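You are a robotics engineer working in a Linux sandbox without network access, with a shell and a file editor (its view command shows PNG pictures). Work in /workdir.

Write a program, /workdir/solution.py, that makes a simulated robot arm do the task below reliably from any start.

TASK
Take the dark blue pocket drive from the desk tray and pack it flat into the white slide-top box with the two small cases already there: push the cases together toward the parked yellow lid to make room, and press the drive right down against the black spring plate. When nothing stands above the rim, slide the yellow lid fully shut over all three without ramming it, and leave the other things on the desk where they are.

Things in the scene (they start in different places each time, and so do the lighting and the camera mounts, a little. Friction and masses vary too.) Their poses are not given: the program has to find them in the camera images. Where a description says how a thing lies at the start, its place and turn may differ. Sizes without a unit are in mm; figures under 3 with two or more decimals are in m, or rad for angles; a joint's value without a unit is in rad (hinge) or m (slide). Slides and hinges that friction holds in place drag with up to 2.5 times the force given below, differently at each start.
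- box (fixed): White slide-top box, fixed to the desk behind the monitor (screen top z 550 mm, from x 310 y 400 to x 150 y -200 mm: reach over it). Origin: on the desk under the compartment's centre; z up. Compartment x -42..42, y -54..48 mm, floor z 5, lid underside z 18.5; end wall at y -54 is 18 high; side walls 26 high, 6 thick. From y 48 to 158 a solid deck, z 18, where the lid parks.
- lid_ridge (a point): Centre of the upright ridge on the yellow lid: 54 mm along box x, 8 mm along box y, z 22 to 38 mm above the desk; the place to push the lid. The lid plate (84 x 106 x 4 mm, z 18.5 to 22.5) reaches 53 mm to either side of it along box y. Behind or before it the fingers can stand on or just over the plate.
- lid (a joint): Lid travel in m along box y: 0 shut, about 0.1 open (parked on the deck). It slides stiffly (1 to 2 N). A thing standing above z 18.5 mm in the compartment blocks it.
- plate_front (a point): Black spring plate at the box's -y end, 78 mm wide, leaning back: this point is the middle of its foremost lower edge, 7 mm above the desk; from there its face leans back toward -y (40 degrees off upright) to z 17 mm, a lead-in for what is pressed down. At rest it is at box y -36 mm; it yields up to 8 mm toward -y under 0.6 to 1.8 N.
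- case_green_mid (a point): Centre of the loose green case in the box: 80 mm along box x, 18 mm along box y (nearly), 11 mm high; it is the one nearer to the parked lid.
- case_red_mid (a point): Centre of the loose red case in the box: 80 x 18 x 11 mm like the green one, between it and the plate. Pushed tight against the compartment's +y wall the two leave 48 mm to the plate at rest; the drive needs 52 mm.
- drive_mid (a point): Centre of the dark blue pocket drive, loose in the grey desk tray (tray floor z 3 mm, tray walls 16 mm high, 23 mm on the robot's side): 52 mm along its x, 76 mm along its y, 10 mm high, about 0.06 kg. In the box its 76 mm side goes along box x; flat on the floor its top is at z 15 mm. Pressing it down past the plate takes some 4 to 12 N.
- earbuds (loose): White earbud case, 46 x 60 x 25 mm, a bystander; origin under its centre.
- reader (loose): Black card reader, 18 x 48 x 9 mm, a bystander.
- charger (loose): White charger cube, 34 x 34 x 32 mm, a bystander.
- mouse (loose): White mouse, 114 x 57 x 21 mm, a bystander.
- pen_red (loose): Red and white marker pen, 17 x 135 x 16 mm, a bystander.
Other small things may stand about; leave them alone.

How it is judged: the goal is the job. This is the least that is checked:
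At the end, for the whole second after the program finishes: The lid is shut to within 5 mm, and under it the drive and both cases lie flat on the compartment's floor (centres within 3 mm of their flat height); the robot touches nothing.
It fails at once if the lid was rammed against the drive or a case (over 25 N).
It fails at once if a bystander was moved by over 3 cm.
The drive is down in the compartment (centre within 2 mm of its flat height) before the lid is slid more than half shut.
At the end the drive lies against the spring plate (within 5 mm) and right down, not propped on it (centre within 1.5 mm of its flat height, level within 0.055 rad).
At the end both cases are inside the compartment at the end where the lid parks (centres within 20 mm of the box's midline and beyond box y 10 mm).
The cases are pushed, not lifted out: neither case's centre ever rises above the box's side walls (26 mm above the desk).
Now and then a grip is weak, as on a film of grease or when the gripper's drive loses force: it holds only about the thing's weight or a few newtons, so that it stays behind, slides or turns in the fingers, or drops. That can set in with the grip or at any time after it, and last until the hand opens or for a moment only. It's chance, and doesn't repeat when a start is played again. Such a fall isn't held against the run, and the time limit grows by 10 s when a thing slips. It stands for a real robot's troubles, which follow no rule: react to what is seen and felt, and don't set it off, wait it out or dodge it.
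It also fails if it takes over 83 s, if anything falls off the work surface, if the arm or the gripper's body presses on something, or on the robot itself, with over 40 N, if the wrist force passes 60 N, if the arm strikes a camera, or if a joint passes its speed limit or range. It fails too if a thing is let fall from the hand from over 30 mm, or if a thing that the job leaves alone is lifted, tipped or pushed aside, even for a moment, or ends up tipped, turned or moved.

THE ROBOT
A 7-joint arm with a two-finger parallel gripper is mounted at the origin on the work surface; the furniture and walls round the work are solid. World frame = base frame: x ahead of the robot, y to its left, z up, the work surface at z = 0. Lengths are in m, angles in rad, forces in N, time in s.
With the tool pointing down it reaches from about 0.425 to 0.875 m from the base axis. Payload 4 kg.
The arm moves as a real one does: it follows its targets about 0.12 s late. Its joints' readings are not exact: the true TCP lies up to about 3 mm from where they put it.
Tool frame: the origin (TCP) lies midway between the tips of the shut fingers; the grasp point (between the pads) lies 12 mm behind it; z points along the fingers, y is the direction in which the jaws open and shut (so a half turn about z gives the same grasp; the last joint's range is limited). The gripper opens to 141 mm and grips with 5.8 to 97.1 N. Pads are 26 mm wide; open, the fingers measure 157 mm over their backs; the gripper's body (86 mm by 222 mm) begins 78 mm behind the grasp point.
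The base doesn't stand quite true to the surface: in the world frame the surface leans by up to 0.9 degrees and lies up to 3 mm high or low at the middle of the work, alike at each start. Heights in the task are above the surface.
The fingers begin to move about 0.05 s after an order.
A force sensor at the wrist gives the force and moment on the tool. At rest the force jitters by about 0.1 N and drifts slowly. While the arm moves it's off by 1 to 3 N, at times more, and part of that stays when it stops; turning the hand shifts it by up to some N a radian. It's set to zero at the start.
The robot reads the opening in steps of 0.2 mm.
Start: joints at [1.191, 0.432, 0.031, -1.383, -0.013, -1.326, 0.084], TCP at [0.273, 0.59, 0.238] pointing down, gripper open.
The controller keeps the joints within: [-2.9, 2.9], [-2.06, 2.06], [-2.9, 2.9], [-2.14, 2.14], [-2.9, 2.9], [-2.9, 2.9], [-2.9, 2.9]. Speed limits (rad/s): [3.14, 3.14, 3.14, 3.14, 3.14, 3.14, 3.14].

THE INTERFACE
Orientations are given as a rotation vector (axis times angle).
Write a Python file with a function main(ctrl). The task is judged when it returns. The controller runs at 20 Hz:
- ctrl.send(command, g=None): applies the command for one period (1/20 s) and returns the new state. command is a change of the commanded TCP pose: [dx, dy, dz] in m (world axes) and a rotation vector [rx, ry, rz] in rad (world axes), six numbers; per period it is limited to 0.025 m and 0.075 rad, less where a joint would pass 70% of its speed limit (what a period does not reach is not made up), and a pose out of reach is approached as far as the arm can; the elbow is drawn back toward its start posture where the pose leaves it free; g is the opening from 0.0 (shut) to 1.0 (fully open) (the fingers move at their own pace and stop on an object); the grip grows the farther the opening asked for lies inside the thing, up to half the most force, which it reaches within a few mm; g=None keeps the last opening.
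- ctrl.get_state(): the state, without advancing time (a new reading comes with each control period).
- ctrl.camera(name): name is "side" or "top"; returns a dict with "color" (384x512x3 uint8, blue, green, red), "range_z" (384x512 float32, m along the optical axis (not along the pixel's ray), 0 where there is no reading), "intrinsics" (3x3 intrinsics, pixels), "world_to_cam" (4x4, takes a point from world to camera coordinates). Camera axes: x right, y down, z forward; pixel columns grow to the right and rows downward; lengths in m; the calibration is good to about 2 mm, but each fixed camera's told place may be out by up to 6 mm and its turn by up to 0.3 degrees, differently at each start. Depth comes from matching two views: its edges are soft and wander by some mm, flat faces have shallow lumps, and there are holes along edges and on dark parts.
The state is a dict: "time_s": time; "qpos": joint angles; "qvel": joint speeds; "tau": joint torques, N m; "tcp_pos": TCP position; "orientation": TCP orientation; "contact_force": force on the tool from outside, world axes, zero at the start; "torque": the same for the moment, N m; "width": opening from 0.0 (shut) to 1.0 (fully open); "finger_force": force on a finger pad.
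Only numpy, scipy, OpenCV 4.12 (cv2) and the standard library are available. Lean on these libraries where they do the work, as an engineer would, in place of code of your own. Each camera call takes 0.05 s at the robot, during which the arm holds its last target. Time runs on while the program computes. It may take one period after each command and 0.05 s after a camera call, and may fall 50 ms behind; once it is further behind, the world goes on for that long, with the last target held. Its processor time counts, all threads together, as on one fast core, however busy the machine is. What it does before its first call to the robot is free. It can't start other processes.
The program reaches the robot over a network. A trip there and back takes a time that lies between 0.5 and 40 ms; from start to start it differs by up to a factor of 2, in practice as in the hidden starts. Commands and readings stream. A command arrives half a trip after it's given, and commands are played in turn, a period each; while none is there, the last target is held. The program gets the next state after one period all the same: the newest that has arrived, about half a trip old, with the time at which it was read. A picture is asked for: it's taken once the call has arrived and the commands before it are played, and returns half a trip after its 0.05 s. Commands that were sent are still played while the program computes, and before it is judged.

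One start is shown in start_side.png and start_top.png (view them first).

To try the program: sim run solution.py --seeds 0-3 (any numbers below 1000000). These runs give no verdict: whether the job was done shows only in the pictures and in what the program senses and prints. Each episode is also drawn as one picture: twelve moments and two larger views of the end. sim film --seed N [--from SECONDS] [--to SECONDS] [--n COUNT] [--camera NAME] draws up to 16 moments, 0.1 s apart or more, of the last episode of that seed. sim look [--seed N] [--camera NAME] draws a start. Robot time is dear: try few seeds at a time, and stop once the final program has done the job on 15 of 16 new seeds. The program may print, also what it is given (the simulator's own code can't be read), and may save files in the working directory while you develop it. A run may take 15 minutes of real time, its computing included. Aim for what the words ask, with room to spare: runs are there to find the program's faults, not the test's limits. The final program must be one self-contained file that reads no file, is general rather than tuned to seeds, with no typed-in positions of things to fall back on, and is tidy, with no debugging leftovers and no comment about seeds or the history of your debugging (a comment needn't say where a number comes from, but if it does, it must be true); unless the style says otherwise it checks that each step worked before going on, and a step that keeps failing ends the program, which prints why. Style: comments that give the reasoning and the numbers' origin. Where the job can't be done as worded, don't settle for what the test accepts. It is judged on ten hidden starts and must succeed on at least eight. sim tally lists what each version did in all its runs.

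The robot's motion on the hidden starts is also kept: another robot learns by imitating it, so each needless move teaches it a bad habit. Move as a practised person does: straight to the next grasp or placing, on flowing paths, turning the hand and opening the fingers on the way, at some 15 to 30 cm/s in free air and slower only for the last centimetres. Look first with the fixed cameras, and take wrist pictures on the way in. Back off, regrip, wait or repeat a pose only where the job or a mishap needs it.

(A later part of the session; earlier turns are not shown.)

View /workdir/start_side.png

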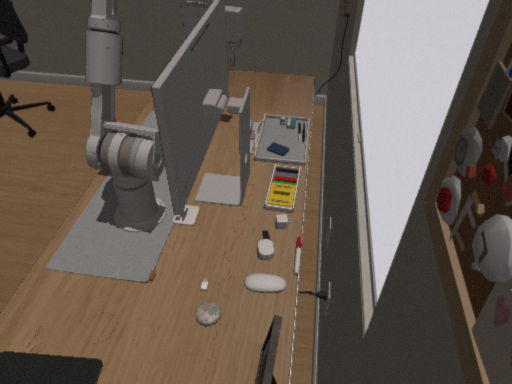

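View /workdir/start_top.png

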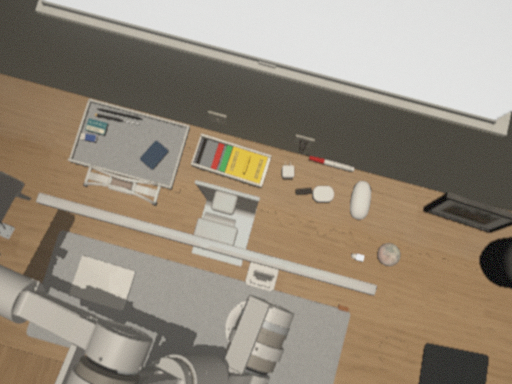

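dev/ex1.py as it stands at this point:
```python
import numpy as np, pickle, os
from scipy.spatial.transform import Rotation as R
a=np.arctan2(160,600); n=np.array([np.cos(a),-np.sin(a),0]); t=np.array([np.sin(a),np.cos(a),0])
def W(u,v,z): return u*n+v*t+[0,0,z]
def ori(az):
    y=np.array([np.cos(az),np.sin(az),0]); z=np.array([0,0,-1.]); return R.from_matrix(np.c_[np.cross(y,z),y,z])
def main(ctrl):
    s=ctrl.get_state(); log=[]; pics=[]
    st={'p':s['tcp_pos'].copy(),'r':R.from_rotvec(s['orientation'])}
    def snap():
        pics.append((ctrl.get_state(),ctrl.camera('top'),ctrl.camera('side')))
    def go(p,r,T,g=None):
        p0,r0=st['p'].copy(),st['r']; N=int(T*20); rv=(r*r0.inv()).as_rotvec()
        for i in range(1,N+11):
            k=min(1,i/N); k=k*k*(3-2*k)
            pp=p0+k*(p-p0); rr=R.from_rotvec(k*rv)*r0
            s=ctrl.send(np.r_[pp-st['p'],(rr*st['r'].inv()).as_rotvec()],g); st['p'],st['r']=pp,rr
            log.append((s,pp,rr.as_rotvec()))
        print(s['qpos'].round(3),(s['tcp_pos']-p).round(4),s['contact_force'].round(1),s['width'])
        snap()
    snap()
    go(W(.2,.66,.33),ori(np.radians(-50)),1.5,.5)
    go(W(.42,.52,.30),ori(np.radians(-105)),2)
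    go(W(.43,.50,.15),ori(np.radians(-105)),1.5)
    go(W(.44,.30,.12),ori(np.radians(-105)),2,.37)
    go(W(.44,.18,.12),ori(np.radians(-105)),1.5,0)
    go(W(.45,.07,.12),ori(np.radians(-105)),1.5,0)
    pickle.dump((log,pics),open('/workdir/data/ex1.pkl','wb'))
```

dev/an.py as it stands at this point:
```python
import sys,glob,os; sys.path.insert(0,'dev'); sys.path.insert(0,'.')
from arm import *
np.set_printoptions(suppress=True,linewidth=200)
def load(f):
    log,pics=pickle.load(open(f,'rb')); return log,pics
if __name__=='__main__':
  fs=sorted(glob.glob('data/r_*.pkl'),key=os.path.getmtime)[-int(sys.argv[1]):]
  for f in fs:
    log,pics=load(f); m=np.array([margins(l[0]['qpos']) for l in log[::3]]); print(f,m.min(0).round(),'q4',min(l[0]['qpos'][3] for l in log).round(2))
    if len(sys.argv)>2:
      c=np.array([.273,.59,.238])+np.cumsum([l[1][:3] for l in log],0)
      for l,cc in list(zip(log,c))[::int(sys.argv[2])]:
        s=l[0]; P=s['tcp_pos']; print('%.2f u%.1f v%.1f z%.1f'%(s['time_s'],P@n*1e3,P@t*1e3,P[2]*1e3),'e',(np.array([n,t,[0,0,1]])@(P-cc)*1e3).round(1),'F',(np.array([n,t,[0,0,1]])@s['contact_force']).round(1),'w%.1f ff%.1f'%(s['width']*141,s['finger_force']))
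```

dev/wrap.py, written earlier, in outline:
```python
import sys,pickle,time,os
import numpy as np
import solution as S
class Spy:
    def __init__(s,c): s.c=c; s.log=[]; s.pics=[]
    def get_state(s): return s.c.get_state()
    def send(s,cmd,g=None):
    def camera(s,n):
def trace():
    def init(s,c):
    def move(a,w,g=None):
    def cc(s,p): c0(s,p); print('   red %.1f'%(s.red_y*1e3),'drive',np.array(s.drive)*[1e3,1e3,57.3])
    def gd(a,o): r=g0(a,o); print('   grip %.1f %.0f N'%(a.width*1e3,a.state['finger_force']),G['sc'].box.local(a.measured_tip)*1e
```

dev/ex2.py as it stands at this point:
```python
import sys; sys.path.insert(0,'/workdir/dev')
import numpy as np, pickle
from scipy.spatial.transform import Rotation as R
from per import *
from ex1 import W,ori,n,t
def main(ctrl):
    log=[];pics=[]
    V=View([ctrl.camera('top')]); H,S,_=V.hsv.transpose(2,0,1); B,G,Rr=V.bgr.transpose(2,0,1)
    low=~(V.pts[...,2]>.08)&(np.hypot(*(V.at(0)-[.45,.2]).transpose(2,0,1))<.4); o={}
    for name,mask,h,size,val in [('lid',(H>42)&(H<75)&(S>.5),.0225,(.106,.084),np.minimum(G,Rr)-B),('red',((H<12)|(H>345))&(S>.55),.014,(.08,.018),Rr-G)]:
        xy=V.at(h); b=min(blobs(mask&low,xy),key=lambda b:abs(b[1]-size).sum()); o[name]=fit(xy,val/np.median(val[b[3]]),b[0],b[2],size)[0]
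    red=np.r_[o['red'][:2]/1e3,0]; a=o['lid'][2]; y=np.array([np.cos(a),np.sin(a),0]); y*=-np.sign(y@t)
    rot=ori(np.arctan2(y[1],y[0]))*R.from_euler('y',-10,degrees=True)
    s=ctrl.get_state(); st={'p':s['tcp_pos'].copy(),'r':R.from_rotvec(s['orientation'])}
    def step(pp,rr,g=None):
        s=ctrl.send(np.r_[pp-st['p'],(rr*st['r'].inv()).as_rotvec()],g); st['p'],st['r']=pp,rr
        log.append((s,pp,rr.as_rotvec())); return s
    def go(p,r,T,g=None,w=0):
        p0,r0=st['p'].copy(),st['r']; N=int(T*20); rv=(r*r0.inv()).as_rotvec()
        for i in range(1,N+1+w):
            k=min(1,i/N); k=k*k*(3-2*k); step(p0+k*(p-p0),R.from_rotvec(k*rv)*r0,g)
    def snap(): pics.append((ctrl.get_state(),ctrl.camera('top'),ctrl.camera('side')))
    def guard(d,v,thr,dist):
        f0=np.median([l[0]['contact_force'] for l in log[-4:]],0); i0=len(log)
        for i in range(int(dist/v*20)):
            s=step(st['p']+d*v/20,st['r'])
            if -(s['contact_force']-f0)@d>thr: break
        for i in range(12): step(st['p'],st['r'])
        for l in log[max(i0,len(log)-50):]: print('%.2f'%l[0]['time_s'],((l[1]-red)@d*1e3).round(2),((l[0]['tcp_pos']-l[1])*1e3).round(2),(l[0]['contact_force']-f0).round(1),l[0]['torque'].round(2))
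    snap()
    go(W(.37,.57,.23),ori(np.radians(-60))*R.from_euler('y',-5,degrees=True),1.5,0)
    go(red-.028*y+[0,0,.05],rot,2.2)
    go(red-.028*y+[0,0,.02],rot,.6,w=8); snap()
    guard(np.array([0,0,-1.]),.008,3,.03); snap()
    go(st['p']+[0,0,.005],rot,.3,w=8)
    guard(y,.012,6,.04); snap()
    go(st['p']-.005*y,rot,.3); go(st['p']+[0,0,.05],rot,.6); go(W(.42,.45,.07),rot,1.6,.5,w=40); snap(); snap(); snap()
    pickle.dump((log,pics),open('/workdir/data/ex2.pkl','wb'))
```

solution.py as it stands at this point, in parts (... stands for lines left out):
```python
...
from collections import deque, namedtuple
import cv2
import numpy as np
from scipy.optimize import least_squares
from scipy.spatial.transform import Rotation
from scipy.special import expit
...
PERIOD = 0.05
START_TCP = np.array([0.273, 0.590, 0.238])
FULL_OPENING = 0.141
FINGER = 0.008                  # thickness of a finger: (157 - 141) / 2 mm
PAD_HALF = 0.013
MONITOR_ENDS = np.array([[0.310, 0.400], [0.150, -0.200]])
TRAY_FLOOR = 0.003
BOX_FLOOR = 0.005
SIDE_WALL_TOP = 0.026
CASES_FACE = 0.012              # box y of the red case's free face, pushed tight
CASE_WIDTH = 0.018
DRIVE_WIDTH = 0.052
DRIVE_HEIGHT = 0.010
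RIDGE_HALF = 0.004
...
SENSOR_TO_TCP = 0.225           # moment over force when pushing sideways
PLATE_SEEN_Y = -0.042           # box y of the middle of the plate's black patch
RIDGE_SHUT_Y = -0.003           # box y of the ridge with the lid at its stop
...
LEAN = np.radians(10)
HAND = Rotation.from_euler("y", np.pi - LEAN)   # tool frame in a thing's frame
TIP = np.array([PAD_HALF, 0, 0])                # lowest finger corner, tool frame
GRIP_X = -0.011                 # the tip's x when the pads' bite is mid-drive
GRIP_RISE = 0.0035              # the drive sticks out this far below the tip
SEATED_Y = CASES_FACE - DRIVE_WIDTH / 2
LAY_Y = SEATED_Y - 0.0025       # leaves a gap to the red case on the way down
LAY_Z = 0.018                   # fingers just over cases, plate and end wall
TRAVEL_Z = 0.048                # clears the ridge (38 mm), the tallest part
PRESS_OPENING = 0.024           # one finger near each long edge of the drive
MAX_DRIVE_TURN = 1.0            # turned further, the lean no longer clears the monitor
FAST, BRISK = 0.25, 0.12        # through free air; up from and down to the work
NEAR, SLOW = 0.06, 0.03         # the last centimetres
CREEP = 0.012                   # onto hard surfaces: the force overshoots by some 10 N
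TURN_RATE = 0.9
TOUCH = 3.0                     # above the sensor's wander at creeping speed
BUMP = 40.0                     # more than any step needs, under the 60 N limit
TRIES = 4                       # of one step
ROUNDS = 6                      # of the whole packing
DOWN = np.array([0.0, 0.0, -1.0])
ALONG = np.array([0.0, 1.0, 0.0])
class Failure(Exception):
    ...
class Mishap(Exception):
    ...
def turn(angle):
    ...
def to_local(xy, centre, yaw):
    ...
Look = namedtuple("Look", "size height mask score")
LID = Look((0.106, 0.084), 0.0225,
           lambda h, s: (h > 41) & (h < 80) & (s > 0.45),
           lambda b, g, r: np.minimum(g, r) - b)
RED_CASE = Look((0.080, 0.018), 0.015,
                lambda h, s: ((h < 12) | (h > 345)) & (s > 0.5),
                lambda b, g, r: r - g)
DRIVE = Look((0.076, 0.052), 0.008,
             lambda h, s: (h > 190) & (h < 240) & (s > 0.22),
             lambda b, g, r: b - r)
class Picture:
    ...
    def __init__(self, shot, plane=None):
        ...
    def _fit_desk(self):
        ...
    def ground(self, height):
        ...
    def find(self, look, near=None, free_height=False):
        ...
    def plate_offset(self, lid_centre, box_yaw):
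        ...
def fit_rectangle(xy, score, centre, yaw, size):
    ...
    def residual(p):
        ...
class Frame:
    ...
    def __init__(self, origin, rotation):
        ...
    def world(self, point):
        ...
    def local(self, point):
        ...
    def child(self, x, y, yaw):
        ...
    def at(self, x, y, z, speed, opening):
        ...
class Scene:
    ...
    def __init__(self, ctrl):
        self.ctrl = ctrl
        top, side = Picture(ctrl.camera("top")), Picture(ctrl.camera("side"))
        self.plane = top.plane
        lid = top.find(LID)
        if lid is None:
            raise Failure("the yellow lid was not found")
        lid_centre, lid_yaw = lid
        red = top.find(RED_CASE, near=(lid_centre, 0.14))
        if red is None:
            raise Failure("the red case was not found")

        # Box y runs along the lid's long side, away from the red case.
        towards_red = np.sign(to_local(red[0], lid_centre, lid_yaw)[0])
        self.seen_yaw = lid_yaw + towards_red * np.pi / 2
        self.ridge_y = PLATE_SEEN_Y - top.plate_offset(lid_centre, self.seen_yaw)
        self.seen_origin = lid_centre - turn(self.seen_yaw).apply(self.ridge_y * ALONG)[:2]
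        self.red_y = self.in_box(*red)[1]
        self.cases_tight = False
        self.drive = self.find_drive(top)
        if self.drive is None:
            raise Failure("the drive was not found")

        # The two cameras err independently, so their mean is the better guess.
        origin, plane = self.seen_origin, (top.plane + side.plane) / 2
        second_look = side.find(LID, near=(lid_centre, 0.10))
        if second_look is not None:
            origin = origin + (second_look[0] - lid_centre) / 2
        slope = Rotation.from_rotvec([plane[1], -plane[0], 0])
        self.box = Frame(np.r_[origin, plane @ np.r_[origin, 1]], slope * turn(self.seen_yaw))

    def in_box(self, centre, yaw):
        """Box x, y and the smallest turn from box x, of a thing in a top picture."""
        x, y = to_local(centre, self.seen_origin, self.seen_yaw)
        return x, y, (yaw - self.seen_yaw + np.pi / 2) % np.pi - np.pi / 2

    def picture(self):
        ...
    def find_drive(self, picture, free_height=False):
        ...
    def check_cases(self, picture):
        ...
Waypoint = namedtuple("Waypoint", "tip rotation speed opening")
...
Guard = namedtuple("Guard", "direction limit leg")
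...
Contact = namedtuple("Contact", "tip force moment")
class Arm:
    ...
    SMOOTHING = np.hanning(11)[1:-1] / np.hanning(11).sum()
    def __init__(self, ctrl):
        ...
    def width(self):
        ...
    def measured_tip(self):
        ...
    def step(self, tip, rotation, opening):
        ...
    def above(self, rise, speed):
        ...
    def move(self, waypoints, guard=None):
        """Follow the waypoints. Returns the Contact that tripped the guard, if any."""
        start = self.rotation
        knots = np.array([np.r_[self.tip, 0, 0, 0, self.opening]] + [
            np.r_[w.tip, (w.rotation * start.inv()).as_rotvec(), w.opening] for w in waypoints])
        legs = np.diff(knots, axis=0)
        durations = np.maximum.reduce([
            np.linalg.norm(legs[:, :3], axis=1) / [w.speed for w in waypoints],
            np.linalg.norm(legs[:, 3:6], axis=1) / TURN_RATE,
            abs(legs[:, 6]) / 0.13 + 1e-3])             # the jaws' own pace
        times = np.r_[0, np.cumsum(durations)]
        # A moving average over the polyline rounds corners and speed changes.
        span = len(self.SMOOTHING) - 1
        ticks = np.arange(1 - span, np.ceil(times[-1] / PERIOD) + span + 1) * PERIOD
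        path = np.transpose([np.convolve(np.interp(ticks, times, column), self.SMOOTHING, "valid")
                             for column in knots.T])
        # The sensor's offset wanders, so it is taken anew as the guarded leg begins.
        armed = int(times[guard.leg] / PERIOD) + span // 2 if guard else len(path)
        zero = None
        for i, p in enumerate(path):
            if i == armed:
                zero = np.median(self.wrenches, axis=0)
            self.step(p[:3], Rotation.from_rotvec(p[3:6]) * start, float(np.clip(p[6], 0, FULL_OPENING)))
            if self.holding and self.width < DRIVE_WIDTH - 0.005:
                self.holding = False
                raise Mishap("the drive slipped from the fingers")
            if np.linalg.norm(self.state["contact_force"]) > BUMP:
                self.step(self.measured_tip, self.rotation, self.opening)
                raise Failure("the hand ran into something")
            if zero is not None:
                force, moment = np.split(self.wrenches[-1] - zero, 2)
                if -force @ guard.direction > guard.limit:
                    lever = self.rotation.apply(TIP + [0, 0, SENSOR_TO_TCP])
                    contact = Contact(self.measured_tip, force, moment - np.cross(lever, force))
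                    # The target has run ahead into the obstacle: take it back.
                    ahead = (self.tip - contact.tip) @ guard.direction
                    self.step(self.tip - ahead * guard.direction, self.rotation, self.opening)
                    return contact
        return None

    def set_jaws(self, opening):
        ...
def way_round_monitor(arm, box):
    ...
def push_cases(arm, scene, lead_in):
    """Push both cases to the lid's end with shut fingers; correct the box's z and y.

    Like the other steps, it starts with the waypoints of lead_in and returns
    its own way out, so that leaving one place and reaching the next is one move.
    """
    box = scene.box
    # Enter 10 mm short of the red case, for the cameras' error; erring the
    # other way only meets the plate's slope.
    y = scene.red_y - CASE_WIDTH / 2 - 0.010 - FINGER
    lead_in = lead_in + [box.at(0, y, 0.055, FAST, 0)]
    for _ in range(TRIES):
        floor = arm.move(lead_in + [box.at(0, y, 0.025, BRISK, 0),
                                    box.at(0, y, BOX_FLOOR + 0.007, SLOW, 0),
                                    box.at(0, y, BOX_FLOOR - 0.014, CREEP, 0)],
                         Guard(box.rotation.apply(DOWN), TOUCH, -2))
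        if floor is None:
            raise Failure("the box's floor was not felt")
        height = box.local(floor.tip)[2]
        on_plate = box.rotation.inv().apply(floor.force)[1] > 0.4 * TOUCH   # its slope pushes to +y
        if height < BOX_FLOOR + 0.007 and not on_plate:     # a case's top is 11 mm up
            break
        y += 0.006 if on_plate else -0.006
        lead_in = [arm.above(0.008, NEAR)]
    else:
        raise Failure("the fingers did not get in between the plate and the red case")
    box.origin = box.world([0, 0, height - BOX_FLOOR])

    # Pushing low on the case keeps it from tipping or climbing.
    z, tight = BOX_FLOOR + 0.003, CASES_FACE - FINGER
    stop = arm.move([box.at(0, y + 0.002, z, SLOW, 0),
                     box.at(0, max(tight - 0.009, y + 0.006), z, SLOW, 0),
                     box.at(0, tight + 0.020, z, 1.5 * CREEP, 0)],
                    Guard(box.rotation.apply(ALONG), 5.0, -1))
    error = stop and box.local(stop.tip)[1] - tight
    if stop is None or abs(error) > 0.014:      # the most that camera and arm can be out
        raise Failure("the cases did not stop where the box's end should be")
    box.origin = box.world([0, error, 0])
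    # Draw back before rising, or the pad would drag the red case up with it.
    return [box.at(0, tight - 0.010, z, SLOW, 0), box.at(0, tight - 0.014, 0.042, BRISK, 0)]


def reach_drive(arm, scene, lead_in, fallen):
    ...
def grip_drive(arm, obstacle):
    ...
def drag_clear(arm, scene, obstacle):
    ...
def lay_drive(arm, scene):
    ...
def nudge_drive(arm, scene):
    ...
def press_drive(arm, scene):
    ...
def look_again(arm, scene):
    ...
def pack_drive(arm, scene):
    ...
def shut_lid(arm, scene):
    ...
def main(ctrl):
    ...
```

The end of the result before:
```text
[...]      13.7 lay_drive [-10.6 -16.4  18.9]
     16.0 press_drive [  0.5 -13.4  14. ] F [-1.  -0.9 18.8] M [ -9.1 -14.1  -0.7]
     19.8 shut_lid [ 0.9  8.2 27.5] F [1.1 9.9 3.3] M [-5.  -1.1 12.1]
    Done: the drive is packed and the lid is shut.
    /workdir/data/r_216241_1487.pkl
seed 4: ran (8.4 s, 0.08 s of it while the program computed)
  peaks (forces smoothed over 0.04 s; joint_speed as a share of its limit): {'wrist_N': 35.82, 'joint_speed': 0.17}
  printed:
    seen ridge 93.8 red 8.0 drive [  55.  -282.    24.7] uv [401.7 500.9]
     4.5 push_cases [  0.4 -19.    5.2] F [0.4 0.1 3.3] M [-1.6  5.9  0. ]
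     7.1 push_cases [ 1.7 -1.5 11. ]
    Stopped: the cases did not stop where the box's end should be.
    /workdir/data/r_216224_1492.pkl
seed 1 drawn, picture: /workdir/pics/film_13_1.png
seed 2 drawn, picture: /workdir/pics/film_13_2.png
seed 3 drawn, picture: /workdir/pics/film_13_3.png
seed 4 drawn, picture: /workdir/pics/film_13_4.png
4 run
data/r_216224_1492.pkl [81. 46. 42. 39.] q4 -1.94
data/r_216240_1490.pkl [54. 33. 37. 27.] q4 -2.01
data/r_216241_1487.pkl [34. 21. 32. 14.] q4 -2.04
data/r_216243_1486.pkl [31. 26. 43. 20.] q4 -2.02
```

```bash
cd /workdir; cat > dev/tr.py <<'E'
import sys,pickle,numpy as np
sys.path.insert(0,'dev')
from ex1 import n,t
np.set_printoptions(suppress=True,linewidth=200)
log,pics=pickle.load(open(sys.argv[1],'rb')); a,b=map(float,sys.argv[2:4])
c=np.array([.273,.59,.238])+np.cumsum([l[1][:3] for l in log],0); Mx=np.array([n,t,[0,0,1]])
for l,cc in zip(log,c):
    s=l[0]; P=s['tcp_pos']
    if a<=s['time_s']<=b: print('%.2f'%s['time_s'],(Mx@P*1e3).round(1),'e',(Mx@(P-cc)*1e3).round(1),'F',(Mx@s['contact_force']).round(1),'w%.1f ff%.1f'%(s['width']*141,s['finger_force']))
E
python3 dev/tr.py data/r_216224_1492.pkl 4.3 7.2; python3 - <<'E'
import pickle,numpy as np
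for f in ('216241_1487','216240_1490'):
    log,_=pickle.load(open('data/r_%s.pkl'%f,'rb')); print(f,[(round(l[0]['time_s'],2),l[0]['contact_force'].round().tolist()) for l in log if np.linalg.norm(l[0]['contact_force'])>17])
E
```

```text
4.33 [415.3 235.    5.7] e [-0.4  0.   2.2] F [0.3 2.4 0.2] w0.5 ff0.0
4.38 [415.3 235.    5.1] e [-0.4  0.   2.2] F [0.2 2.5 0.3] w0.5 ff0.0
4.42 [415.3 235.    4.4] e [-0.4  0.   2.2] F [0.3 2.6 0.4] w0.5 ff0.0
4.47 [415.3 235.    3.9] e [-0.4  0.   2.2] F [-0.2  2.7  3.5] w0.5 ff2.0
4.53 [415.3 235.    3.8] e [-0.4 -0.  -0.1] F [-0.5  2.7  7.8] w0.5 ff3.8
4.58 [415.3 235.    3.8] e [-0.4 -0.  -0.2] F [-0.5  3.   9.7] w0.5 ff4.7
4.62 [415.3 235.    3.7] e [-0.4  0.  -0.3] F [-0.4  3.2 11. ] w0.5 ff5.4
4.67 [415.3 235.    3.7] e [-0.4  0.2 -0.6] F [-0.3  3.5 12.5] w0.5 ff6.1
4.72 [415.3 234.9   3.7] e [-0.3  0.6 -1. ] F [-0.1  3.7 13.8] w0.5 ff6.8
4.78 [415.3 234.9   3.7] e [-0.3  1.2 -1.5] F [-0.3  3.4 11.8] w0.5 ff5.8
4.83 [415.3 234.9   3.8] e [-0.1  2.  -2.1] F [-0.3  3.6 10.1] w0.5 ff4.8
4.88 [415.3 234.9   3.8] e [-0.   3.1 -2.5] F [-0.6  3.7  8.2] w0.5 ff3.9
4.92 [415.3 234.9   3.9] e [ 0.1  4.3 -2.8] F [0.6 4.  4.6] w0.5 ff2.1
4.97 [414.8 234.5   4. ] e [-0.2  5.3 -2.9] F [0.9 3.5 1. ] w0.5 ff0.4
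5.03 [413.9 233.4   4.2] e [-1.   5.7 -2.8] F [-0.2  3.1 -0. ] w0.5 ff0.0
5.08 [413.3 232.    4.6] e [-1.5  5.8 -2.4] F [-0.4  3.3  0. ] w0.5 ff0.0
5.12 [413.2 230.3   5.1] e [-1.4  5.6 -1.9] F [-0.   3.2 -0.3] w0.5 ff0.0
5.17 [413.2 228.4   5.6] e [-1.2  5.1 -1.4] F [0.  3.1 0.2] w0.5 ff0.0
5.22 [413.4 226.3   6.1] e [-0.9  4.2 -0.9] F [ 0.4  2.9 -0.1] w0.5 ff0.0
5.28 [413.7 223.9   6.5] e [-0.5  3.  -0.5] F [0.1 2.7 0.5] w0.5 ff0.0
5.33 [414.1 221.3   6.8] e [ 0.   1.5 -0.2] F [-0.1  2.9  0.3] w0.5 ff0.2
5.38 [414.3 218.9   7.1] e [0.4 0.1 0.1] F [0.3 1.2 0.4] w0.5 ff0.0
5.42 [413.9 218.5   7.3] e [0.1 0.6 0.2] F [-0.1  3.3 -0. ] w0.5 ff0.1
5.47 [413.9 218.3   7.4] e [0.2 1.3 0.3] F [ 0.5  4.4 -0.1] w0.5 ff0.8
5.53 [413.8 218.3   7.5] e [0.2 2.2 0.4] F [ 0.7  4.8 -0.1] w0.5 ff1.1
5.58 [413.7 218.3   7.6] e [0.2 3.1 0.5] F [1.3 4.8 0. ] w0.5 ff1.0
5.62 [413.2 218.3   7.7] e [-0.2  4.   0.6] F [ 1.1  4.7 -0. ] w0.5 ff1.0
5.67 [412.4 218.4   7.7] e [-0.9  5.   0.6] F [1.1 4.2 0.3] w0.5 ff0.9
5.72 [412.  218.3   7.7] e [-1.2  5.7  0.5] F [0.1 8.3 0.1] w0.5 ff2.9
5.78 [412.  218.2   7.7] e [-1.1  6.6  0.6] F [-0.1  9.7  0. ] w0.5 ff3.5
5.83 [412.  218.2   7.7] e [-1.   7.4  0.6] F [-0.2 11.6 -0.2] w0.5 ff4.4
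5.88 [412.  218.1   7.8] e [-0.9  8.3  0.7] F [-0.3 13.  -0.2] w0.5 ff5.2
5.92 [412.  218.1   7.9] e [-0.9  9.2  0.7] F [-0.3 14.3 -0.3] w0.5 ff5.8
5.97 [412.  218.1   7.9] e [-0.8 10.   0.8] F [-0.2 15.6 -0.3] w0.5 ff6.4
6.03 [412.  218.1   8. ] e [-0.7 10.9  0.8] F [-0.3 17.  -0.3] w0.5 ff7.1
6.08 [412.  218.    8.1] e [-0.6 11.8  0.9] F [-0.2 18.4 -0.4] w0.5 ff7.8
6.12 [412.  218.    8.1] e [-0.5 12.6  0.9] F [-0.3 19.7 -0.6] w0.5 ff8.4
6.17 [412.  218.    8.2] e [-0.4 13.5  1. ] F [-0.2 21.1 -0.6] w0.5 ff9.1
6.22 [412.  217.9   8.3] e [-0.3 14.4  1.1] F [-0.1 22.5 -0.3] w0.5 ff9.8
6.28 [412.  217.9   8.3] e [-0.2 15.2  1.1] F [-0.2 23.5 -0.3] w0.5 ff10.4
6.33 [412.  217.9   8.4] e [-0.1 16.1  1.2] F [-0.1 24.7 -0.4] w0.5 ff11.0
6.38 [412.  217.8   8.5] e [-0.  16.9  1.2] F [-0.1 25.9 -0.3] w0.5 ff11.6
6.42 [412.  217.8   8.5] e [ 0.1 17.8  1.3] F [-0.1 27.1 -0.5] w0.5 ff12.3
6.47 [412.  217.8   8.6] e [ 0.2 18.7  1.4] F [-0.1 28.4 -0.5] w0.5 ff12.9
6.53 [412.  217.8   8.7] e [ 0.3 19.6  1.4] F [ 0.1 29.8 -0.3] w0.5 ff13.5
6.58 [412.  217.8   8.8] e [ 0.4 20.4  1.5] F [-0.1 31.2 -0.5] w0.5 ff14.2
6.62 [412.  217.8   8.9] e [ 0.5 21.3  1.6] F [-0.6 32.  -0.3] w0.5 ff14.6
6.67 [412.  217.7   9. ] e [ 0.5 22.2  1.8] F [-1.  32.8 -0.4] w0.5 ff15.0
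6.72 [412.  217.7   9.2] e [ 0.7 23.   1.9] F [-1.6 34.  -0.4] w0.5 ff15.5
6.78 [412.  217.7   9.3] e [ 0.7 23.8  2. ] F [-2.1 34.9 -0.5] w0.5 ff15.9
6.83 [412.  217.7   9.5] e [ 0.8 24.4  2.2] F [-2.5 35.9 -0.3] w0.5 ff16.4
6.88 [412.  217.6   9.6] e [ 0.9 24.8  2.3] F [-2.9 36.7 -0.5] w0.5 ff16.8
6.92 [412.  217.6   9.8] e [ 0.9 25.1  2.5] F [-3.2 37.4 -0.2] w0.5 ff17.1
6.97 [412.  217.6   9.9] e [ 0.9 25.3  2.6] F [-3.4 37.6 -0.3] w0.5 ff17.3
7.03 [412.  217.6   9.9] e [ 1.  25.3  2.6] F [-3.8 38.  -0.2] w0.5 ff17.4
7.08 [412.  217.6  10. ] e [ 1.  25.3  2.7] F [-3.8 38.  -0.1] w0.5 ff17.5
216241_1487 [(6.34, [2.0, 18.0, -0.0]), (6.39, [2.0, 20.0, -0.0]), (6.44, [2.0, 21.0, -0.0]), (6.49, [2.0, 23.0, -0.0]), (6.54, [3.0, 24.0, -0.0]), (6.59, [3.0, 25.0, -0.0]), (6.64, [3.0, 27.0, -0.0]), (6.69, [3.0, 28.0, -0.0]), (6.74, [4.0, 29.0, -0.0]), (6.79, [4.0, 31.0, -0.0]), (6.84, [4.0, 32.0, -0.0]), (6.89, [4.0, 33.0, -0.0]), (6.94, [4.0, 35.0, -0.0]), (6.99, [5.0, 36.0, -0.0]), (7.04, [5.0, 37.0, -0.0]), (7.09, [5.0, 38.0, -0.0]), (7.14, [5.0, 38.0, -0.0]), (7.19, [5.0, 36.0, -0.0]), (15.93, [1.0, -0.0, 19.0]), (15.98, [0.0, -0.0, 23.0]), (16.03, [-0.0, -0.0, 25.0]), (16.08, [-0.0, -0.0, 24.0]), (16.13, [1.0, -0.0, 19.0])]
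216240_1490 [(6.41, [-2.0, 17.0, 1.0]), (6.46, [-2.0, 18.0, 1.0]), (6.51, [-2.0, 20.0, 1.0]), (6.56, [-2.0, 21.0, 1.0]), (6.61, [-1.0, 22.0, 1.0]), (6.66, [-1.0, 24.0, 1.0]), (6.71, [-1.0, 25.0, 1.0]), (6.76, [-1.0, 26.0, 1.0]), (6.81, [-1.0, 28.0, 1.0]), (6.86, [-1.0, 29.0, 1.0]), (6.91, [-1.0, 29.0, 1.0]), (6.96, [-1.0, 30.0, 1.0]), (7.01, [-1.0, 30.0, 1.0]), (7.06, [-0.0, 22.0, -0.0]), (15.19, [-2.0, 1.0, 20.0]), (15.24, [-2.0, 1.0, 20.0]), (15.29, [-2.0, 1.0, 19.0]), (15.34, [-2.0, 1.0, 18.0])]
```

```bash
cd /workdir; python3 - <<'E'
s=open('solution.py').read()
s=s.replace("armed = int(times[guard.leg] / PERIOD)","armed = int(times[:-1][guard.leg] / PERIOD)")
s=s.replace("Guard(box.rotation.apply(ALONG), 5.0, -1))","Guard(box.rotation.apply(ALONG), 5.0, -2))")
open('solution.py','w').write(s)
E
sim run dev/wrap.py --seeds 4-9 | grep -v drawn; python3 dev/an.py 6
```

```text
seed 4: ran (20.86 s, 0.06 s of it while the program computed)
  peaks (forces smoothed over 0.04 s; joint_speed as a share of its limit): {'wrist_N': 22.74, 'joint_speed': 0.17}
  printed:
    seen ridge 93.8 red 8.0 drive [  55.  -282.    24.7] uv [401.7 500.9]
     4.5 push_cases [  0.4 -19.    5.2] F [ 0.5 -0.9  3.2] M [ 8.4  7.7 -0.1]
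     5.8 push_cases [ 1.8 -1.9  8.7] F [  0.4  -6.5 -12. ] M [ 2.5  3.5 -2.3]
     8.7 reach_drive [  44.3 -286.     7.4]
       red 19.9 drive [  55.  -282.    24.7]
       grip 51.1 49 N [  45.3 -286.5    7.1]
     12.1 lay_drive [-10.6 -16.3  18.8]
     14.4 press_drive [  0.9 -14.1  14. ] F [ 0.8 -0.9 18.7] M [1.5 0.1 0.7]
     18.4 shut_lid [ 0.5  8.8 27.4] F [ 3.9 10.3  4.7] M [ 5.5 -9.9 23. ]
    Done: the drive is packed and the lid is shut.
    /workdir/data/r_216305_1600.pkl
seed 5: ran (21.56 s, 0.06 s of it while the program computed)
  peaks (forces smoothed over 0.04 s; joint_speed as a share of its limit): {'wrist_N': 22.73, 'joint_speed': 0.18}
  printed:
    seen ridge 89.3 red 6.5 drive [  60.1 -309.7  -11.5] uv [406.4 509.9]
     4.8 push_cases [  0.4 -20.5   2.7] F [ 1.  -1.2  4. ] M [22.1  5.8  0.6]
     6.4 push_cases [1.8 0.9 8.6] F [  0.8  -5.7 -12.4] M [-2.   7.7 -4. ]
     9.3 reach_drive [  49.3 -307.3    7.8]
       red 20.1 drive [  60.1 -309.7  -11.5]
       grip 51.1 49 N [  49.8 -307.4    6.7]
     12.9 lay_drive [-10.9 -15.8  18.9]
     15.2 press_drive [  0.8 -13.9  14. ] F [ 0.  -0.9 17.3] M [ 0.9 -1.5 -0.1]
     19.1 shut_lid [ 0.3  8.8 27.5] F [ 4.5 10.2  3. ] M [13.4  4.3 21.9]
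    Done: the drive is packed and the lid is shut.
    /workdir/data/r_216305_1606.pkl
seed 6: ran (21.48 s, 0.11 s of it while the program computed)
  peaks (forces smoothed over 0.04 s; joint_speed as a share of its limit): {'wrist_N': 19.76, 'joint_speed': 0.22}
  printed:
    seen ridge 96.5 red 1.8 drive [  22.9 -244.8  -15.1] uv [409.1 468.9]
     5.2 push_cases [  0.4 -25.2  -2.4] F [ 1.1 -0.3  5.7] M [-1.   2.8  0.9]
     6.9 push_cases [1.7 0.9 8.7] F [  0.6  -6.7 -12.7] M [ 4.  -0.1 -6.2]
     9.6 reach_drive [  12.4 -241.8    7.5]
       red 19.6 drive [  22.9 -244.8  -15.1]
       grip 51.2 49 N [  12.9 -241.8    6.4]
     12.8 lay_drive [-10.7 -16.2  18.9]
     15.1 press_drive [  0.8 -13.8  14.1] F [ 0.4 -0.9 15.5] M [-2.7  1.3 -1.3]
     19.1 shut_lid [ 0.3  8.8 27.5] F [4.  9.7 3.3] M [-4.9  1.6 10.7]
    Done: the drive is packed and the lid is shut.
    /workdir/data/r_216305_1604.pkl
seed 7: ran (21.37 s, 0.07 s of it while the program computed)
  peaks (forces smoothed over 0.04 s; joint_speed as a share of its limit): {'wrist_N': 21.59, 'joint_speed': 0.17}
  printed:
    seen ridge 91.3 red 3.8 drive [  39.6 -263.4    0.9] uv [399.6 425.4]
     4.8 push_cases [  0.5 -23.4   4.8] F [ 0.8 -1.5  6.3] M [23.7 -7.6  2.6]
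     6.6 push_cases [1.4 5.5 8.7] F [  1.2  -6.  -13.1] M [-8.5 -0.2 -5.3]
     9.4 reach_drive [  28.5 -263.2    7.5]
       red 19.9 drive [  39.6 -263.4    0.9]
       grip 51.2 49 N [  29.2 -263.3    6.3]
     12.8 lay_drive [-10.6 -16.4  18.9]
     15.0 press_drive [  0.5 -13.4  14.1] F [-0.3 -0.5 15.9] M [-6.2 -7.1 -2.8]
     18.9 shut_lid [ 0.7  8.7 27.6] F [ 0.6 10.1 -1.3] M [ 1.5  0.1 13.2]
    Done: the drive is packed and the lid is shut.
    /workdir/data/r_216310_1605.pkl
seed 8: ran (20.01 s, 0.12 s of it while the program computed)
  peaks (forces smoothed over 0.04 s; joint_speed as a share of its limit): {'wrist_N': 19.39, 'joint_speed': 0.3}
  printed:
    seen ridge 95.8 red 3.4 drive [  10.5 -178.3  -18.6] uv [393.6 422.5]
     4.7 push_cases [  0.4 -23.6   2.2] F [ 0.9 -1.4  6.6] M [22.9 -0.5  1.7]
     6.0 push_cases [ 1.7 -5.4  8.6] F [  0.6  -5.2 -12.9] M [-2.7  7.5 -2.4]
     8.4 reach_drive [   0.1 -174.5    7.7]
       red 20.0 drive [  10.5 -178.3  -18.6]
       grip 51.2 49 N [   0.7 -174.6    6.4]
     11.3 lay_drive [-10.7 -16.2  18.7]
     13.6 press_drive [  0.8 -13.9  14.1] F [-0.4 -0.1 15.4] M [-14.1 -11.2  -2.4]
     17.6 shut_lid [ 0.9  8.9 27.4] F [ 5.3 10.2  2.8] M [13.3 -0.2 23. ]
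    Done: the drive is packed and the lid is shut.
    /workdir/data/r_216329_1635.pkl
seed 9: ran (20.69 s, 0.07 s of it while the program computed)
  peaks (forces smoothed over 0.04 s; joint_speed as a share of its limit): {'wrist_N': 22.91, 'joint_speed': 0.17}
  printed:
    seen ridge 94.9 red 5.2 drive [  -6.8 -201.7   -6.7] uv [428.3 424.2]
     4.4 push_cases [  0.4 -21.8   6.9] F [ 0.8 -0.9  5.2] M [15.4  0.9  1.4]
     6.3 push_cases [1.5 7.2 8.6] F [  0.3  -6.2 -12. ] M [-1.9 -3.8 -4.5]
     8.9 reach_drive [ -17.6 -200.4    7.4]
       red 20.1 drive [  -6.8 -201.7   -6.7]
       grip 51.1 49 N [ -17.2 -200.4    6.6]
     12.0 lay_drive [-10.6 -16.4  18.7]
     14.3 press_drive [  0.8 -13.7  14. ] F [-0.4 -1.  17.7] M [ 0.8 -4.3 -1. ]
     18.3 shut_lid [ 1.1  8.7 27.5] F [4.4 9.5 0.7] M [10.8 -0.9 19.2]
    Done: the drive is packed and the lid is shut.
    /workdir/data/r_216329_1638.pkl
6 run
data/r_216305_1604.pkl [46. 30. 37. 23.] q4 -2.03
data/r_216305_1600.pkl [27. 24. 42. 18.] q4 -2.03
data/r_216305_1606.pkl [35. 27. 41. 20.] q4 -1.99
data/r_216310_1605.pkl [57. 29. 29. 22.] q4 -2.06
data/r_216329_1635.pkl [60. 26. 25. 20.] q4 -2.01
data/r_216329_1638.pkl [50. 43. 41. 36.] q4 -1.99
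```

```bash
cd /workdir; python3 - <<'E'
import solution as S,pickle,numpy as np
np.set_printoptions(precision=1,suppress=True)
D={'216240_1490':(4.2,6.2),'216243_1486':(8.5,2.3),'216241_1487':(.7,7.3),'216305_1600':(-1.9,5.2),'216305_1606':(.9,2.7),'216305_1604':(.9,-2.4),'216310_1605':(5.5,4.8),'216329_1635':(-5.4,2.2),'216329_1638':(7.2,6.9)}
class C:
    def __init__(s,p): s.p=p
    def camera(s,n): return [x[2] for x in s.p if x[0]==n][0]
for f,(y,z) in D.items():
    _,p=pickle.load(open('data/r_%s.pkl'%f,'rb')); sc=S.Scene(C(p)); b=sc.box
    half=-b.local(np.r_[sc.seen_origin,b.origin[2]])*1e3
    print('y err avg %.1f top %.1f side %.1f'%(y-4,y-4+half[1],y-4-half[1]),' x side-top %.1f'%(2*half[0]),' z true %.1f'%(b.origin[2]*1e3+z-5),b.origin[:2]*1e3)
E
```

```text
y err avg 0.2 top 5.6 side -5.2  x side-top -8.5  z true -3.3 [459.5  96.4]
y err avg 4.5 top 3.2 side 5.8  x side-top 3.1  z true -2.5 [466.2  31.4]
y err avg -3.3 top -5.4 side -1.2  x side-top -2.2  z true -2.7 [445.4  56.6]
y err avg -5.9 top -2.2 side -9.6  x side-top -4.1  z true -3.2 [467.3  97.5]
y err avg -3.1 top -2.3 side -3.9  x side-top 1.8  z true -2.9 [483.8  75.2]
y err avg -3.1 top -4.2 side -2.0  x side-top -4.3  z true -3.4 [467.5 106.7]
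y err avg 1.5 top -0.1 side 3.1  x side-top 6.5  z true -2.7 [448.5  46.1]
y err avg -9.4 top -3.7 side -15.1  x side-top -3.1  z true -3.7 [462.4 130.3]
y err avg 3.2 top 2.1 side 4.3  x side-top 13.6  z true -3.3 [474.3 103.7]
```

```bash
cd /workdir; python3 - <<'E'
s=open('solution.py').read()
old=s[s.index("        # The two cameras err independently"):s.index("    def in_box")]
new='''        # The cameras err independently, the slanting side view about twice as
        # much. Their guess of the desk's height is as good as the nominal z 0.
        origin, plane = self.seen_origin, (top.plane + side.plane) / 2
        second_look = side.find(LID, near=(lid_centre, 0.10))
        if second_look is not None:
            origin = origin + (second_look[0] - lid_centre) / 4
        slope = Rotation.from_rotvec([plane[1], -plane[0], 0])
        self.box = Frame(np.r_[origin, plane @ np.r_[origin, 1] / 2], slope * turn(self.seen_yaw))

'''
s=s.replace(old,new)
s=s.replace("if height < BOX_FLOOR + 0.007 and not on_plate:     #","if height < BOX_FLOOR + 0.0045 and not on_plate:    #")
s=s.replace("box.at(0, y, BOX_FLOOR + 0.007, SLOW, 0)","box.at(0, y, BOX_FLOOR + 0.005, SLOW, 0)")
open('solution.py','w').write(s)
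E
cat > dev/inj.py <<'E'
import sys; sys.path.insert(0,'/workdir/dev')
import wrap, numpy as np
S=wrap.S
def make(drop=None,dy=0,dx=0,lay_dy=0):
    class Spy(wrap.Spy):
        k=None; held=0
        def send(s,cmd,g=None):
            if s.k is None and s.log and drop is not None:
                st=s.log[-1][0]
                if st['finger_force']>30:
                    s.held+=1; p=wrap.G['sc'].box.local(st['tcp_pos'])
                    if drop(p,st['tcp_pos']@[.2577,.966,0],s.held): s.k=0; print('   INJECT drop at',p*1e3)
            if s.k is not None and s.k<4:
                s.k+=1; return super().send(cmd,.056/.141)
            return super().send(cmd,g)
    def main(ctrl):
        i0=S.Scene.__init__
        def init(s,c):
            i0(s,c); s.box.origin=s.box.world([0,dy,0]); s.drive=(s.drive[0]+dx,)+s.drive[1:]
        S.Scene.__init__=init
        if lay_dy:
            l0=S.lay_drive
            def lay(a,sc):
                y=S.LAY_Y; S.LAY_Y+=lay_dy; S.lay_drive=l0
                try: l0(a,sc)
                finally: S.LAY_Y=y
            S.lay_drive=lay
        wrap.main(ctrl,Spy)
    return main
E
mk(){ printf "import sys; sys.path.insert(0,'/workdir/dev')\nimport inj\nmain=inj.make($2)\n" > dev/i_$1.py; }
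mk a "lambda p,v,h:p[2]>.011,dy=.013"
mk b "lambda p,v,h:v<.40,dy=-.010"
mk c "lambda p,v,h:v<.34"
mk d "lambda p,v,h:p[1]>-.05"
mk e "dx=.007"
mk f "lay_dy=.007"
for x in a:2 b:5 c:2 d:3 e:7 f:9; do echo "== $x"; sim run dev/i_${x%:*}.py --seeds ${x#*:}; done
```

```text
== a:2
seed 2: ran (27.7 s, 0.07 s of it while the program computed)
  peaks (forces smoothed over 0.04 s; joint_speed as a share of its limit): {'wrist_N': 20.44, 'joint_speed': 0.16}
  printed:
    seen ridge 94.8 red 7.2 drive [  72.6 -348.6   20.2] uv [403.9 490.8]
     5.0 push_cases [  0.4 -19.8   2.4] F [ 0.9 -1.2  6.8] M [11.7 -1.7 -0.2]
     6.1 push_cases [ 1.6 -5.5  8.5] F [  1.   -5.8 -13.7] M [ 5.7 13.4 -2. ]
     9.2 reach_drive [  61.6 -351.8    7.6]
       red 21.1 drive [  72.6 -348.6   20.2]
       grip 50.8 49 N [  62.7 -352.4    7. ]
       INJECT drop at [  77.4 -345.7   13.4]
    Mishap: the drive slipped from the fingers; looking again.
     11.8 look_again [  0.4 -64.4  89.8]
       red 20.8 drive [  72.9 -342.3   20. ]
     15.4 reach_drive [  63.  -346.     4.2]
       red 21.1 drive [  72.9 -342.3   20. ]
       grip 51.6 49 N [  63.  -345.9    4. ]
     19.0 lay_drive [-10.6 -16.4  19. ]
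     21.3 press_drive [  0.7 -13.8  14.1] F [ 0.  -1.4 15.8] M [10.3 -0.4  0.1]
     25.3 shut_lid [ 1.1  8.8 27.5] F [ 3.3 10.  -0.7] M [ 7.6 -1.3 14.7]
    Done: the drive is packed and the lid is shut.
    /workdir/data/r_216452_1743.pkl
seed 2 drawn, picture: /workdir/pics/film_20_2.png
1 run
== b:5
seed 5: ran (38.01 s, 0.17 s of it while the program computed)
  peaks (forces smoothed over 0.04 s; joint_speed as a share of its limit): {'wrist_N': 22.25, 'joint_speed': 0.18}
  printed:
    seen ridge 89.3 red 6.5 drive [  60.1 -309.7  -11.5] uv [407.5 520.3]
     4.7 push_cases [  0.3 -20.3   2.4] F [ 0.8 -0.9  4.9] M [25.  -4.2  1.4]
     6.8 push_cases [ 1.3 11.3  8.7] F [  0.4  -5.3 -12.2] M [-10.9   4.6  -7. ]
     9.8 reach_drive [  49.3 -307.3    7.8]
       red 20.1 drive [  60.1 -309.7  -11.5]
       grip 51.1 49 N [  49.8 -307.4    6.8]
       INJECT drop at [  31.2 -192.5   46.7]
    Mishap: the drive slipped from the fingers; looking again.
     13.1 look_again [ -0.7 142.9  89.9]
       red 20.2 drive [  16.3 -177.     1.7]
     16.2 reach_drive [   5.6 -177.3   15.8] F [0.4 0.5 3.9] M [10.   4.4 -0.8]
       red 20.2 drive [  16.3 -177.     1.7]
       grip 42.1 0 N [   9.6 -179.6   15.9]
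     20.3 drag_clear [  16.9 -184.9   12.3] F [0.7 0.4 5.2] M [-3.   1.8  0.5]
     21.5 drag_clear [  18.2 -202.2   12.3]
    Mishap: no good grip on the drive; looking again.
     23.1 look_again [-0.7  1.1 90.4]
       red 20.2 drive [  17.5 -195.5    1.4]
     26.3 reach_drive [   7.1 -196.     4.2]
       red 20.1 drive [  17.5 -195.5    1.4]
       grip 51.6 49 N [   7.1 -196.     4. ]
     29.3 lay_drive [-10.6 -16.4  18.8]
     31.6 press_drive [  0.6 -13.6  14.1] F [ 0.1 -0.9 16.6] M [-5.2 -4.  -1.7]
     35.6 shut_lid [ 0.3  8.8 27.5] F [4.9 9.8 3.5] M [18.4 10.4 23.8]
    Done: the drive is packed and the lid is shut.
    /workdir/data/r_216505_1762.pkl
seed 5 drawn, picture: /workdir/pics/film_21_5.png
1 run
== c:2
seed 2: ran (28.39 s, 0.06 s of it while the program computed)
  peaks (forces smoothed over 0.04 s; joint_speed as a share of its limit): {'wrist_N': 20.65, 'joint_speed': 0.16}
  printed:
    seen ridge 94.8 red 7.2 drive [  72.6 -348.6   20.2] uv [405.2 503.8]
     4.9 push_cases [  0.4 -19.8   2.4] F [ 0.9 -1.3  5.8] M [22.1 -5.   2.4]
     6.8 push_cases [1.3 7.6 8.6] F [  0.4  -5.  -12.9] M [-7.5 -1.9 -6. ]
     9.9 reach_drive [  61.6 -351.8    7.6]
       red 21.3 drive [  72.6 -348.6   20.2]
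       grip 50.8 49 N [  62.6 -352.5    7.1]
       INJECT drop at [  29.7 -183.2   47.6]
    Mishap: the drive slipped from the fingers; looking again.
     13.4 look_again [ -0.5 146.2  89.9]
       red 21.4 drive [  15.4 -136.6    4.5]
     16.9 reach_drive [   5.  -137.5    4.2]
       red 21.1 drive [  15.4 -136.6    4.5]
       grip 50.9 49 N [   4.8 -137.5    4. ]
     19.7 lay_drive [-10.6 -16.2  19. ]
     22.0 press_drive [  0.6 -13.5  14.1] F [-0.3 -0.6 15.7] M [ -7.8 -10.6  -1.3]
     26.0 shut_lid [ 1.1  8.7 27.4] F [ 3.6 10.4 -0.6] M [-5.5 -2.2 16.1]
    Done: the drive is packed and the lid is shut.
    /workdir/data/r_216549_1782.pkl
seed 2 drawn, picture: /workdir/pics/film_22_2.png
1 run
== d:3
seed 3: ran (24.49 s)
  peaks (forces smoothed over 0.04 s; joint_speed as a share of its limit): {'wrist_N': 23.87, 'joint_speed': 0.17}
  printed:
    seen ridge 89.9 red 4.7 drive [  13.5 -317.7    4.4] uv [398.2 485.8]
     4.6 push_cases [  0.4 -22.4   4.8] F [ 0.9 -1.   5.1] M [13.6  9.5  0.7]
     6.1 push_cases [ 1.4 -0.8  8.7] F [  1.1  -7.9 -12.8] M [ 5.9 -0.2 -6.7]
     9.1 reach_drive [   2.5 -318.3    7.6]
       red 20.3 drive [  13.5 -317.7    4.4]
       grip 51.6 49 N [   3.1 -318.4    6.5]
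       INJECT drop at [  2.3 -48.6  50.1]
    Mishap: the drive slipped from the fingers; looking again.
     13.0 look_again [  0.3 166.5  89. ]
       red 19.9 drive [ -0.  -16.9  -0. ]
     15.4 nudge_drive [  0.4 -16.8  19.9]
     15.9 nudge_drive [  0.8 -16.7  19.3]
     18.2 press_drive [  0.6 -13.5  14. ] F [-0.7 -0.1 18. ] M [-19.1  -8.5  -1.6]
     22.1 shut_lid [ 0.9  8.8 27.6] F [ 0.  10.9  1.6] M [-3.6  1.  14.9]
    Done: the drive is packed and the lid is shut.
    /workdir/data/r_216589_1801.pkl
seed 3 drawn, picture: /workdir/pics/film_23_3.png
1 run
== e:7
seed 7: ran (40.91 s, 0.07 s of it while the program computed)
  peaks (forces smoothed over 0.04 s; joint_speed as a share of its limit): {'wrist_N': 28.93, 'joint_speed': 0.17}
  printed:
    seen ridge 91.3 red 3.8 drive [  46.6 -263.4    0.9] uv [394.2 425. ]
     4.8 push_cases [  0.5 -23.5   3.5] F [ 0.8 -1.2  5.7] M [18.1 -6.4  2.9]
     6.6 push_cases [1.4 4.6 8.6] F [  0.7  -5.4 -13.2] M [-6.2 -1.7 -4.3]
     9.4 reach_drive [  35.5 -263.2    7.5]
       red 19.9 drive [  46.6 -263.4    0.9]
       grip 51.2 49 N [  36.2 -263.4    6.4]
     12.3 lay_drive [-10.7 -16.2  27.5] F [ 0.9 -0.8  6.6] M [14.4  5.2  1.3]
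     14.0 press_drive [ -0.1 -14.3  22.6] F [-0.8 -0.6 21.2] M [-2.9 -2.2 -0.4]
    Mishap: the drive did not go down flat; looking again.
     15.4 look_again [ -0.4 167.6  90. ]
       red 19.6 drive [ -5.6 -18.    1.6]
     17.9 nudge_drive [  0.4 -18.   19.7]
     18.4 nudge_drive [  1.  -16.7  19. ]
     20.1 press_drive [ -1.2 -13.8  23.2] F [-0.7 -1.5 20.3] M [-3.9 -8.4 -2.7]
    Mishap: the drive did not go down flat; looking again.
     21.5 look_again [ -0.4 167.9  90.1]
       red 19.5 drive [ -4.5 -18.    1.7]
     23.9 reach_drive [-15.4 -18.3  17.4] F [0.2 1.5 8.5] M [-29.6 -13.4  -0.4]
       red 19.5 drive [ -4.5 -18.    1.7]
       grip 53.1 46 N [-14.  -21.3  17.6]
     26.2 lay_drive [-12.6 -16.4  25.9] F [-2.5  0.   3.1] M [13.4 -8.6 -0.4]
     27.9 press_drive [ -0.1 -14.1  23.1] F [-0.5 -0.7 15.4] M [30.4 -5.2  1.2]
    Mishap: the drive did not go down flat; looking again.
     29.3 look_again [ -0.3 168.   90. ]
       red 20.4 drive [  0.7 -14.2   0.7]
     31.7 nudge_drive [  0.4 -14.2  19.9]
     32.2 nudge_drive [  1.  -15.   19.1]
     34.6 press_drive [ -2.3 -10.5  14.5] F [ 1.3  3.3 15.2] M [  4.  -20.9  -1.4]
     38.5 shut_lid [ 0.7  8.7 27.6] F [ 1.1 10.  -1.1] M [ 9.9 10.9 16. ]
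    Done: the drive is packed and the lid is shut.
    /workdir/data/r_216649_1820.pkl
seed 7 drawn, picture: /workdir/pics/film_24_7.png
1 run
== f:9
seed 9: ran (53.28 s, 0.05 s of it while the program computed)
  peaks (forces smoothed over 0.04 s; joint_speed as a share of its limit): {'wrist_N': 24.55, 'joint_speed': 0.17}
  printed:
    seen ridge 94.9 red 5.2 drive [  -6.8 -201.7   -6.7] uv [431.8 423.8]
     4.5 push_cases [  0.4 -21.8   4.3] F [ 0.8 -1.4  3.2] M [21.  14.8  2.9]
     6.3 push_cases [1.5 6.6 8.6] F [  0.3  -5.7 -11.9] M [-5.9 -3.3 -3.6]
     8.9 reach_drive [ -17.6 -200.4    7.4]
       red 20.2 drive [  -6.8 -201.7   -6.7]
       grip 51.1 49 N [ -17.2 -200.4    6.6]
     12.0 lay_drive [-10.8  -9.3  19.7] F [ 0.5 -0.7  5.7] M [21.7 -3.4  2.6]
     13.7 press_drive [ -0.2 -14.2  22.6] F [-0.9 -1.1 17.7] M [39.6 -6.9  2.7]
    Mishap: the drive did not go down flat; looking again.
     15.1 look_again [ -1.3 167.9  90.5]
       red 21.2 drive [  0.  -13.5  -0.1]
     17.5 nudge_drive [  0.4 -13.4  19.8]
     18.0 nudge_drive [  1.4 -14.9  18.9]
     20.0 press_drive [-2.2 -6.6 18.6] F [ 0.8 12.  15.3] M [-24.7  -2.1  11.5]
    Mishap: the drive did not go down flat; looking again.
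     21.4 look_again [ -1.9 164.4  90. ]
       red 20.6 drive [  1.3 -14.6   0.4]
     23.8 reach_drive [ -9.7 -13.7  16.7] F [0.5 2.4 7.5] M [-38.5  -6.2  -5.2]
       red 20.6 drive [  1.3 -14.6   0.4]
       grip 42.1 1 N [ -8.  -15.2  19.4]
     27.4 drag_clear [ 1.6 -6.6 22.2] F [1.  0.5 6.4] M [-0.9  5.4 -0.1]
     28.5 drag_clear [ 1.4  1.3 23.3] F [  1.5 -12.2   8.1] M [-18.8  -1.4  -6. ]
    Mishap: no good grip on the drive; looking again.
     29.9 look_again [ -1.  169.1  90.2]
       red 23.6 drive [ 1.6 -6.8 -0.4]
     32.3 nudge_drive [ 0.4 -6.9 19.7]
     33.0 nudge_drive [  0.9 -15.   19.1]
     35.0 press_drive [-2.2 -6.7 18.7] F [ 0.7 12.2 15.9] M [-25.4  -6.   12.4]
    Mishap: the drive did not go down flat; looking again.
     36.4 look_again [ -1.9 164.5  90. ]
       red 20.9 drive [  1.5 -14.    0.4]
     38.9 reach_drive [ -9.2 -13.5  15.6] F [0.4 2.1 5.8] M [0.3 1.3 1.5]
       red 20.9 drive [  1.5 -14.    0.4]
       grip 42.1 2 N [ -8.9 -12.6  16.1]
     42.6 drag_clear [  1.8 -22.2  19.5] F [0.4 0.  6.5] M [ 3.7 -5.2  0.4]
     43.7 drag_clear [  2.3 -43.4  19.6]
    Mishap: no good grip on the drive; looking again.
     45.2 look_again [ -1.4 162.6  90.5]
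       red -8.6 drive [ 1.9 -7.7  1.3]
     47.6 nudge_drive [ 0.4 -7.8 19.9]
     48.3 nudge_drive [  1.1 -14.9  19. ]
     50.4 press_drive [-2.2 -6.1 17.1] F [ 0.9 13.2 16.7] M [-28.7  -0.1  14.2]
    Mishap: the drive did not go down flat; looking again.
     51.9 look_again [ -1.6 166.6  90.3]
       red 19.7 drive [  1.5 -14.6   0.4]
    Stopped: the drive could not be packed.
    /workdir/data/r_216736_1839.pkl
seed 9 drawn, picture: /workdir/pics/film_25_9.png
1 run
```

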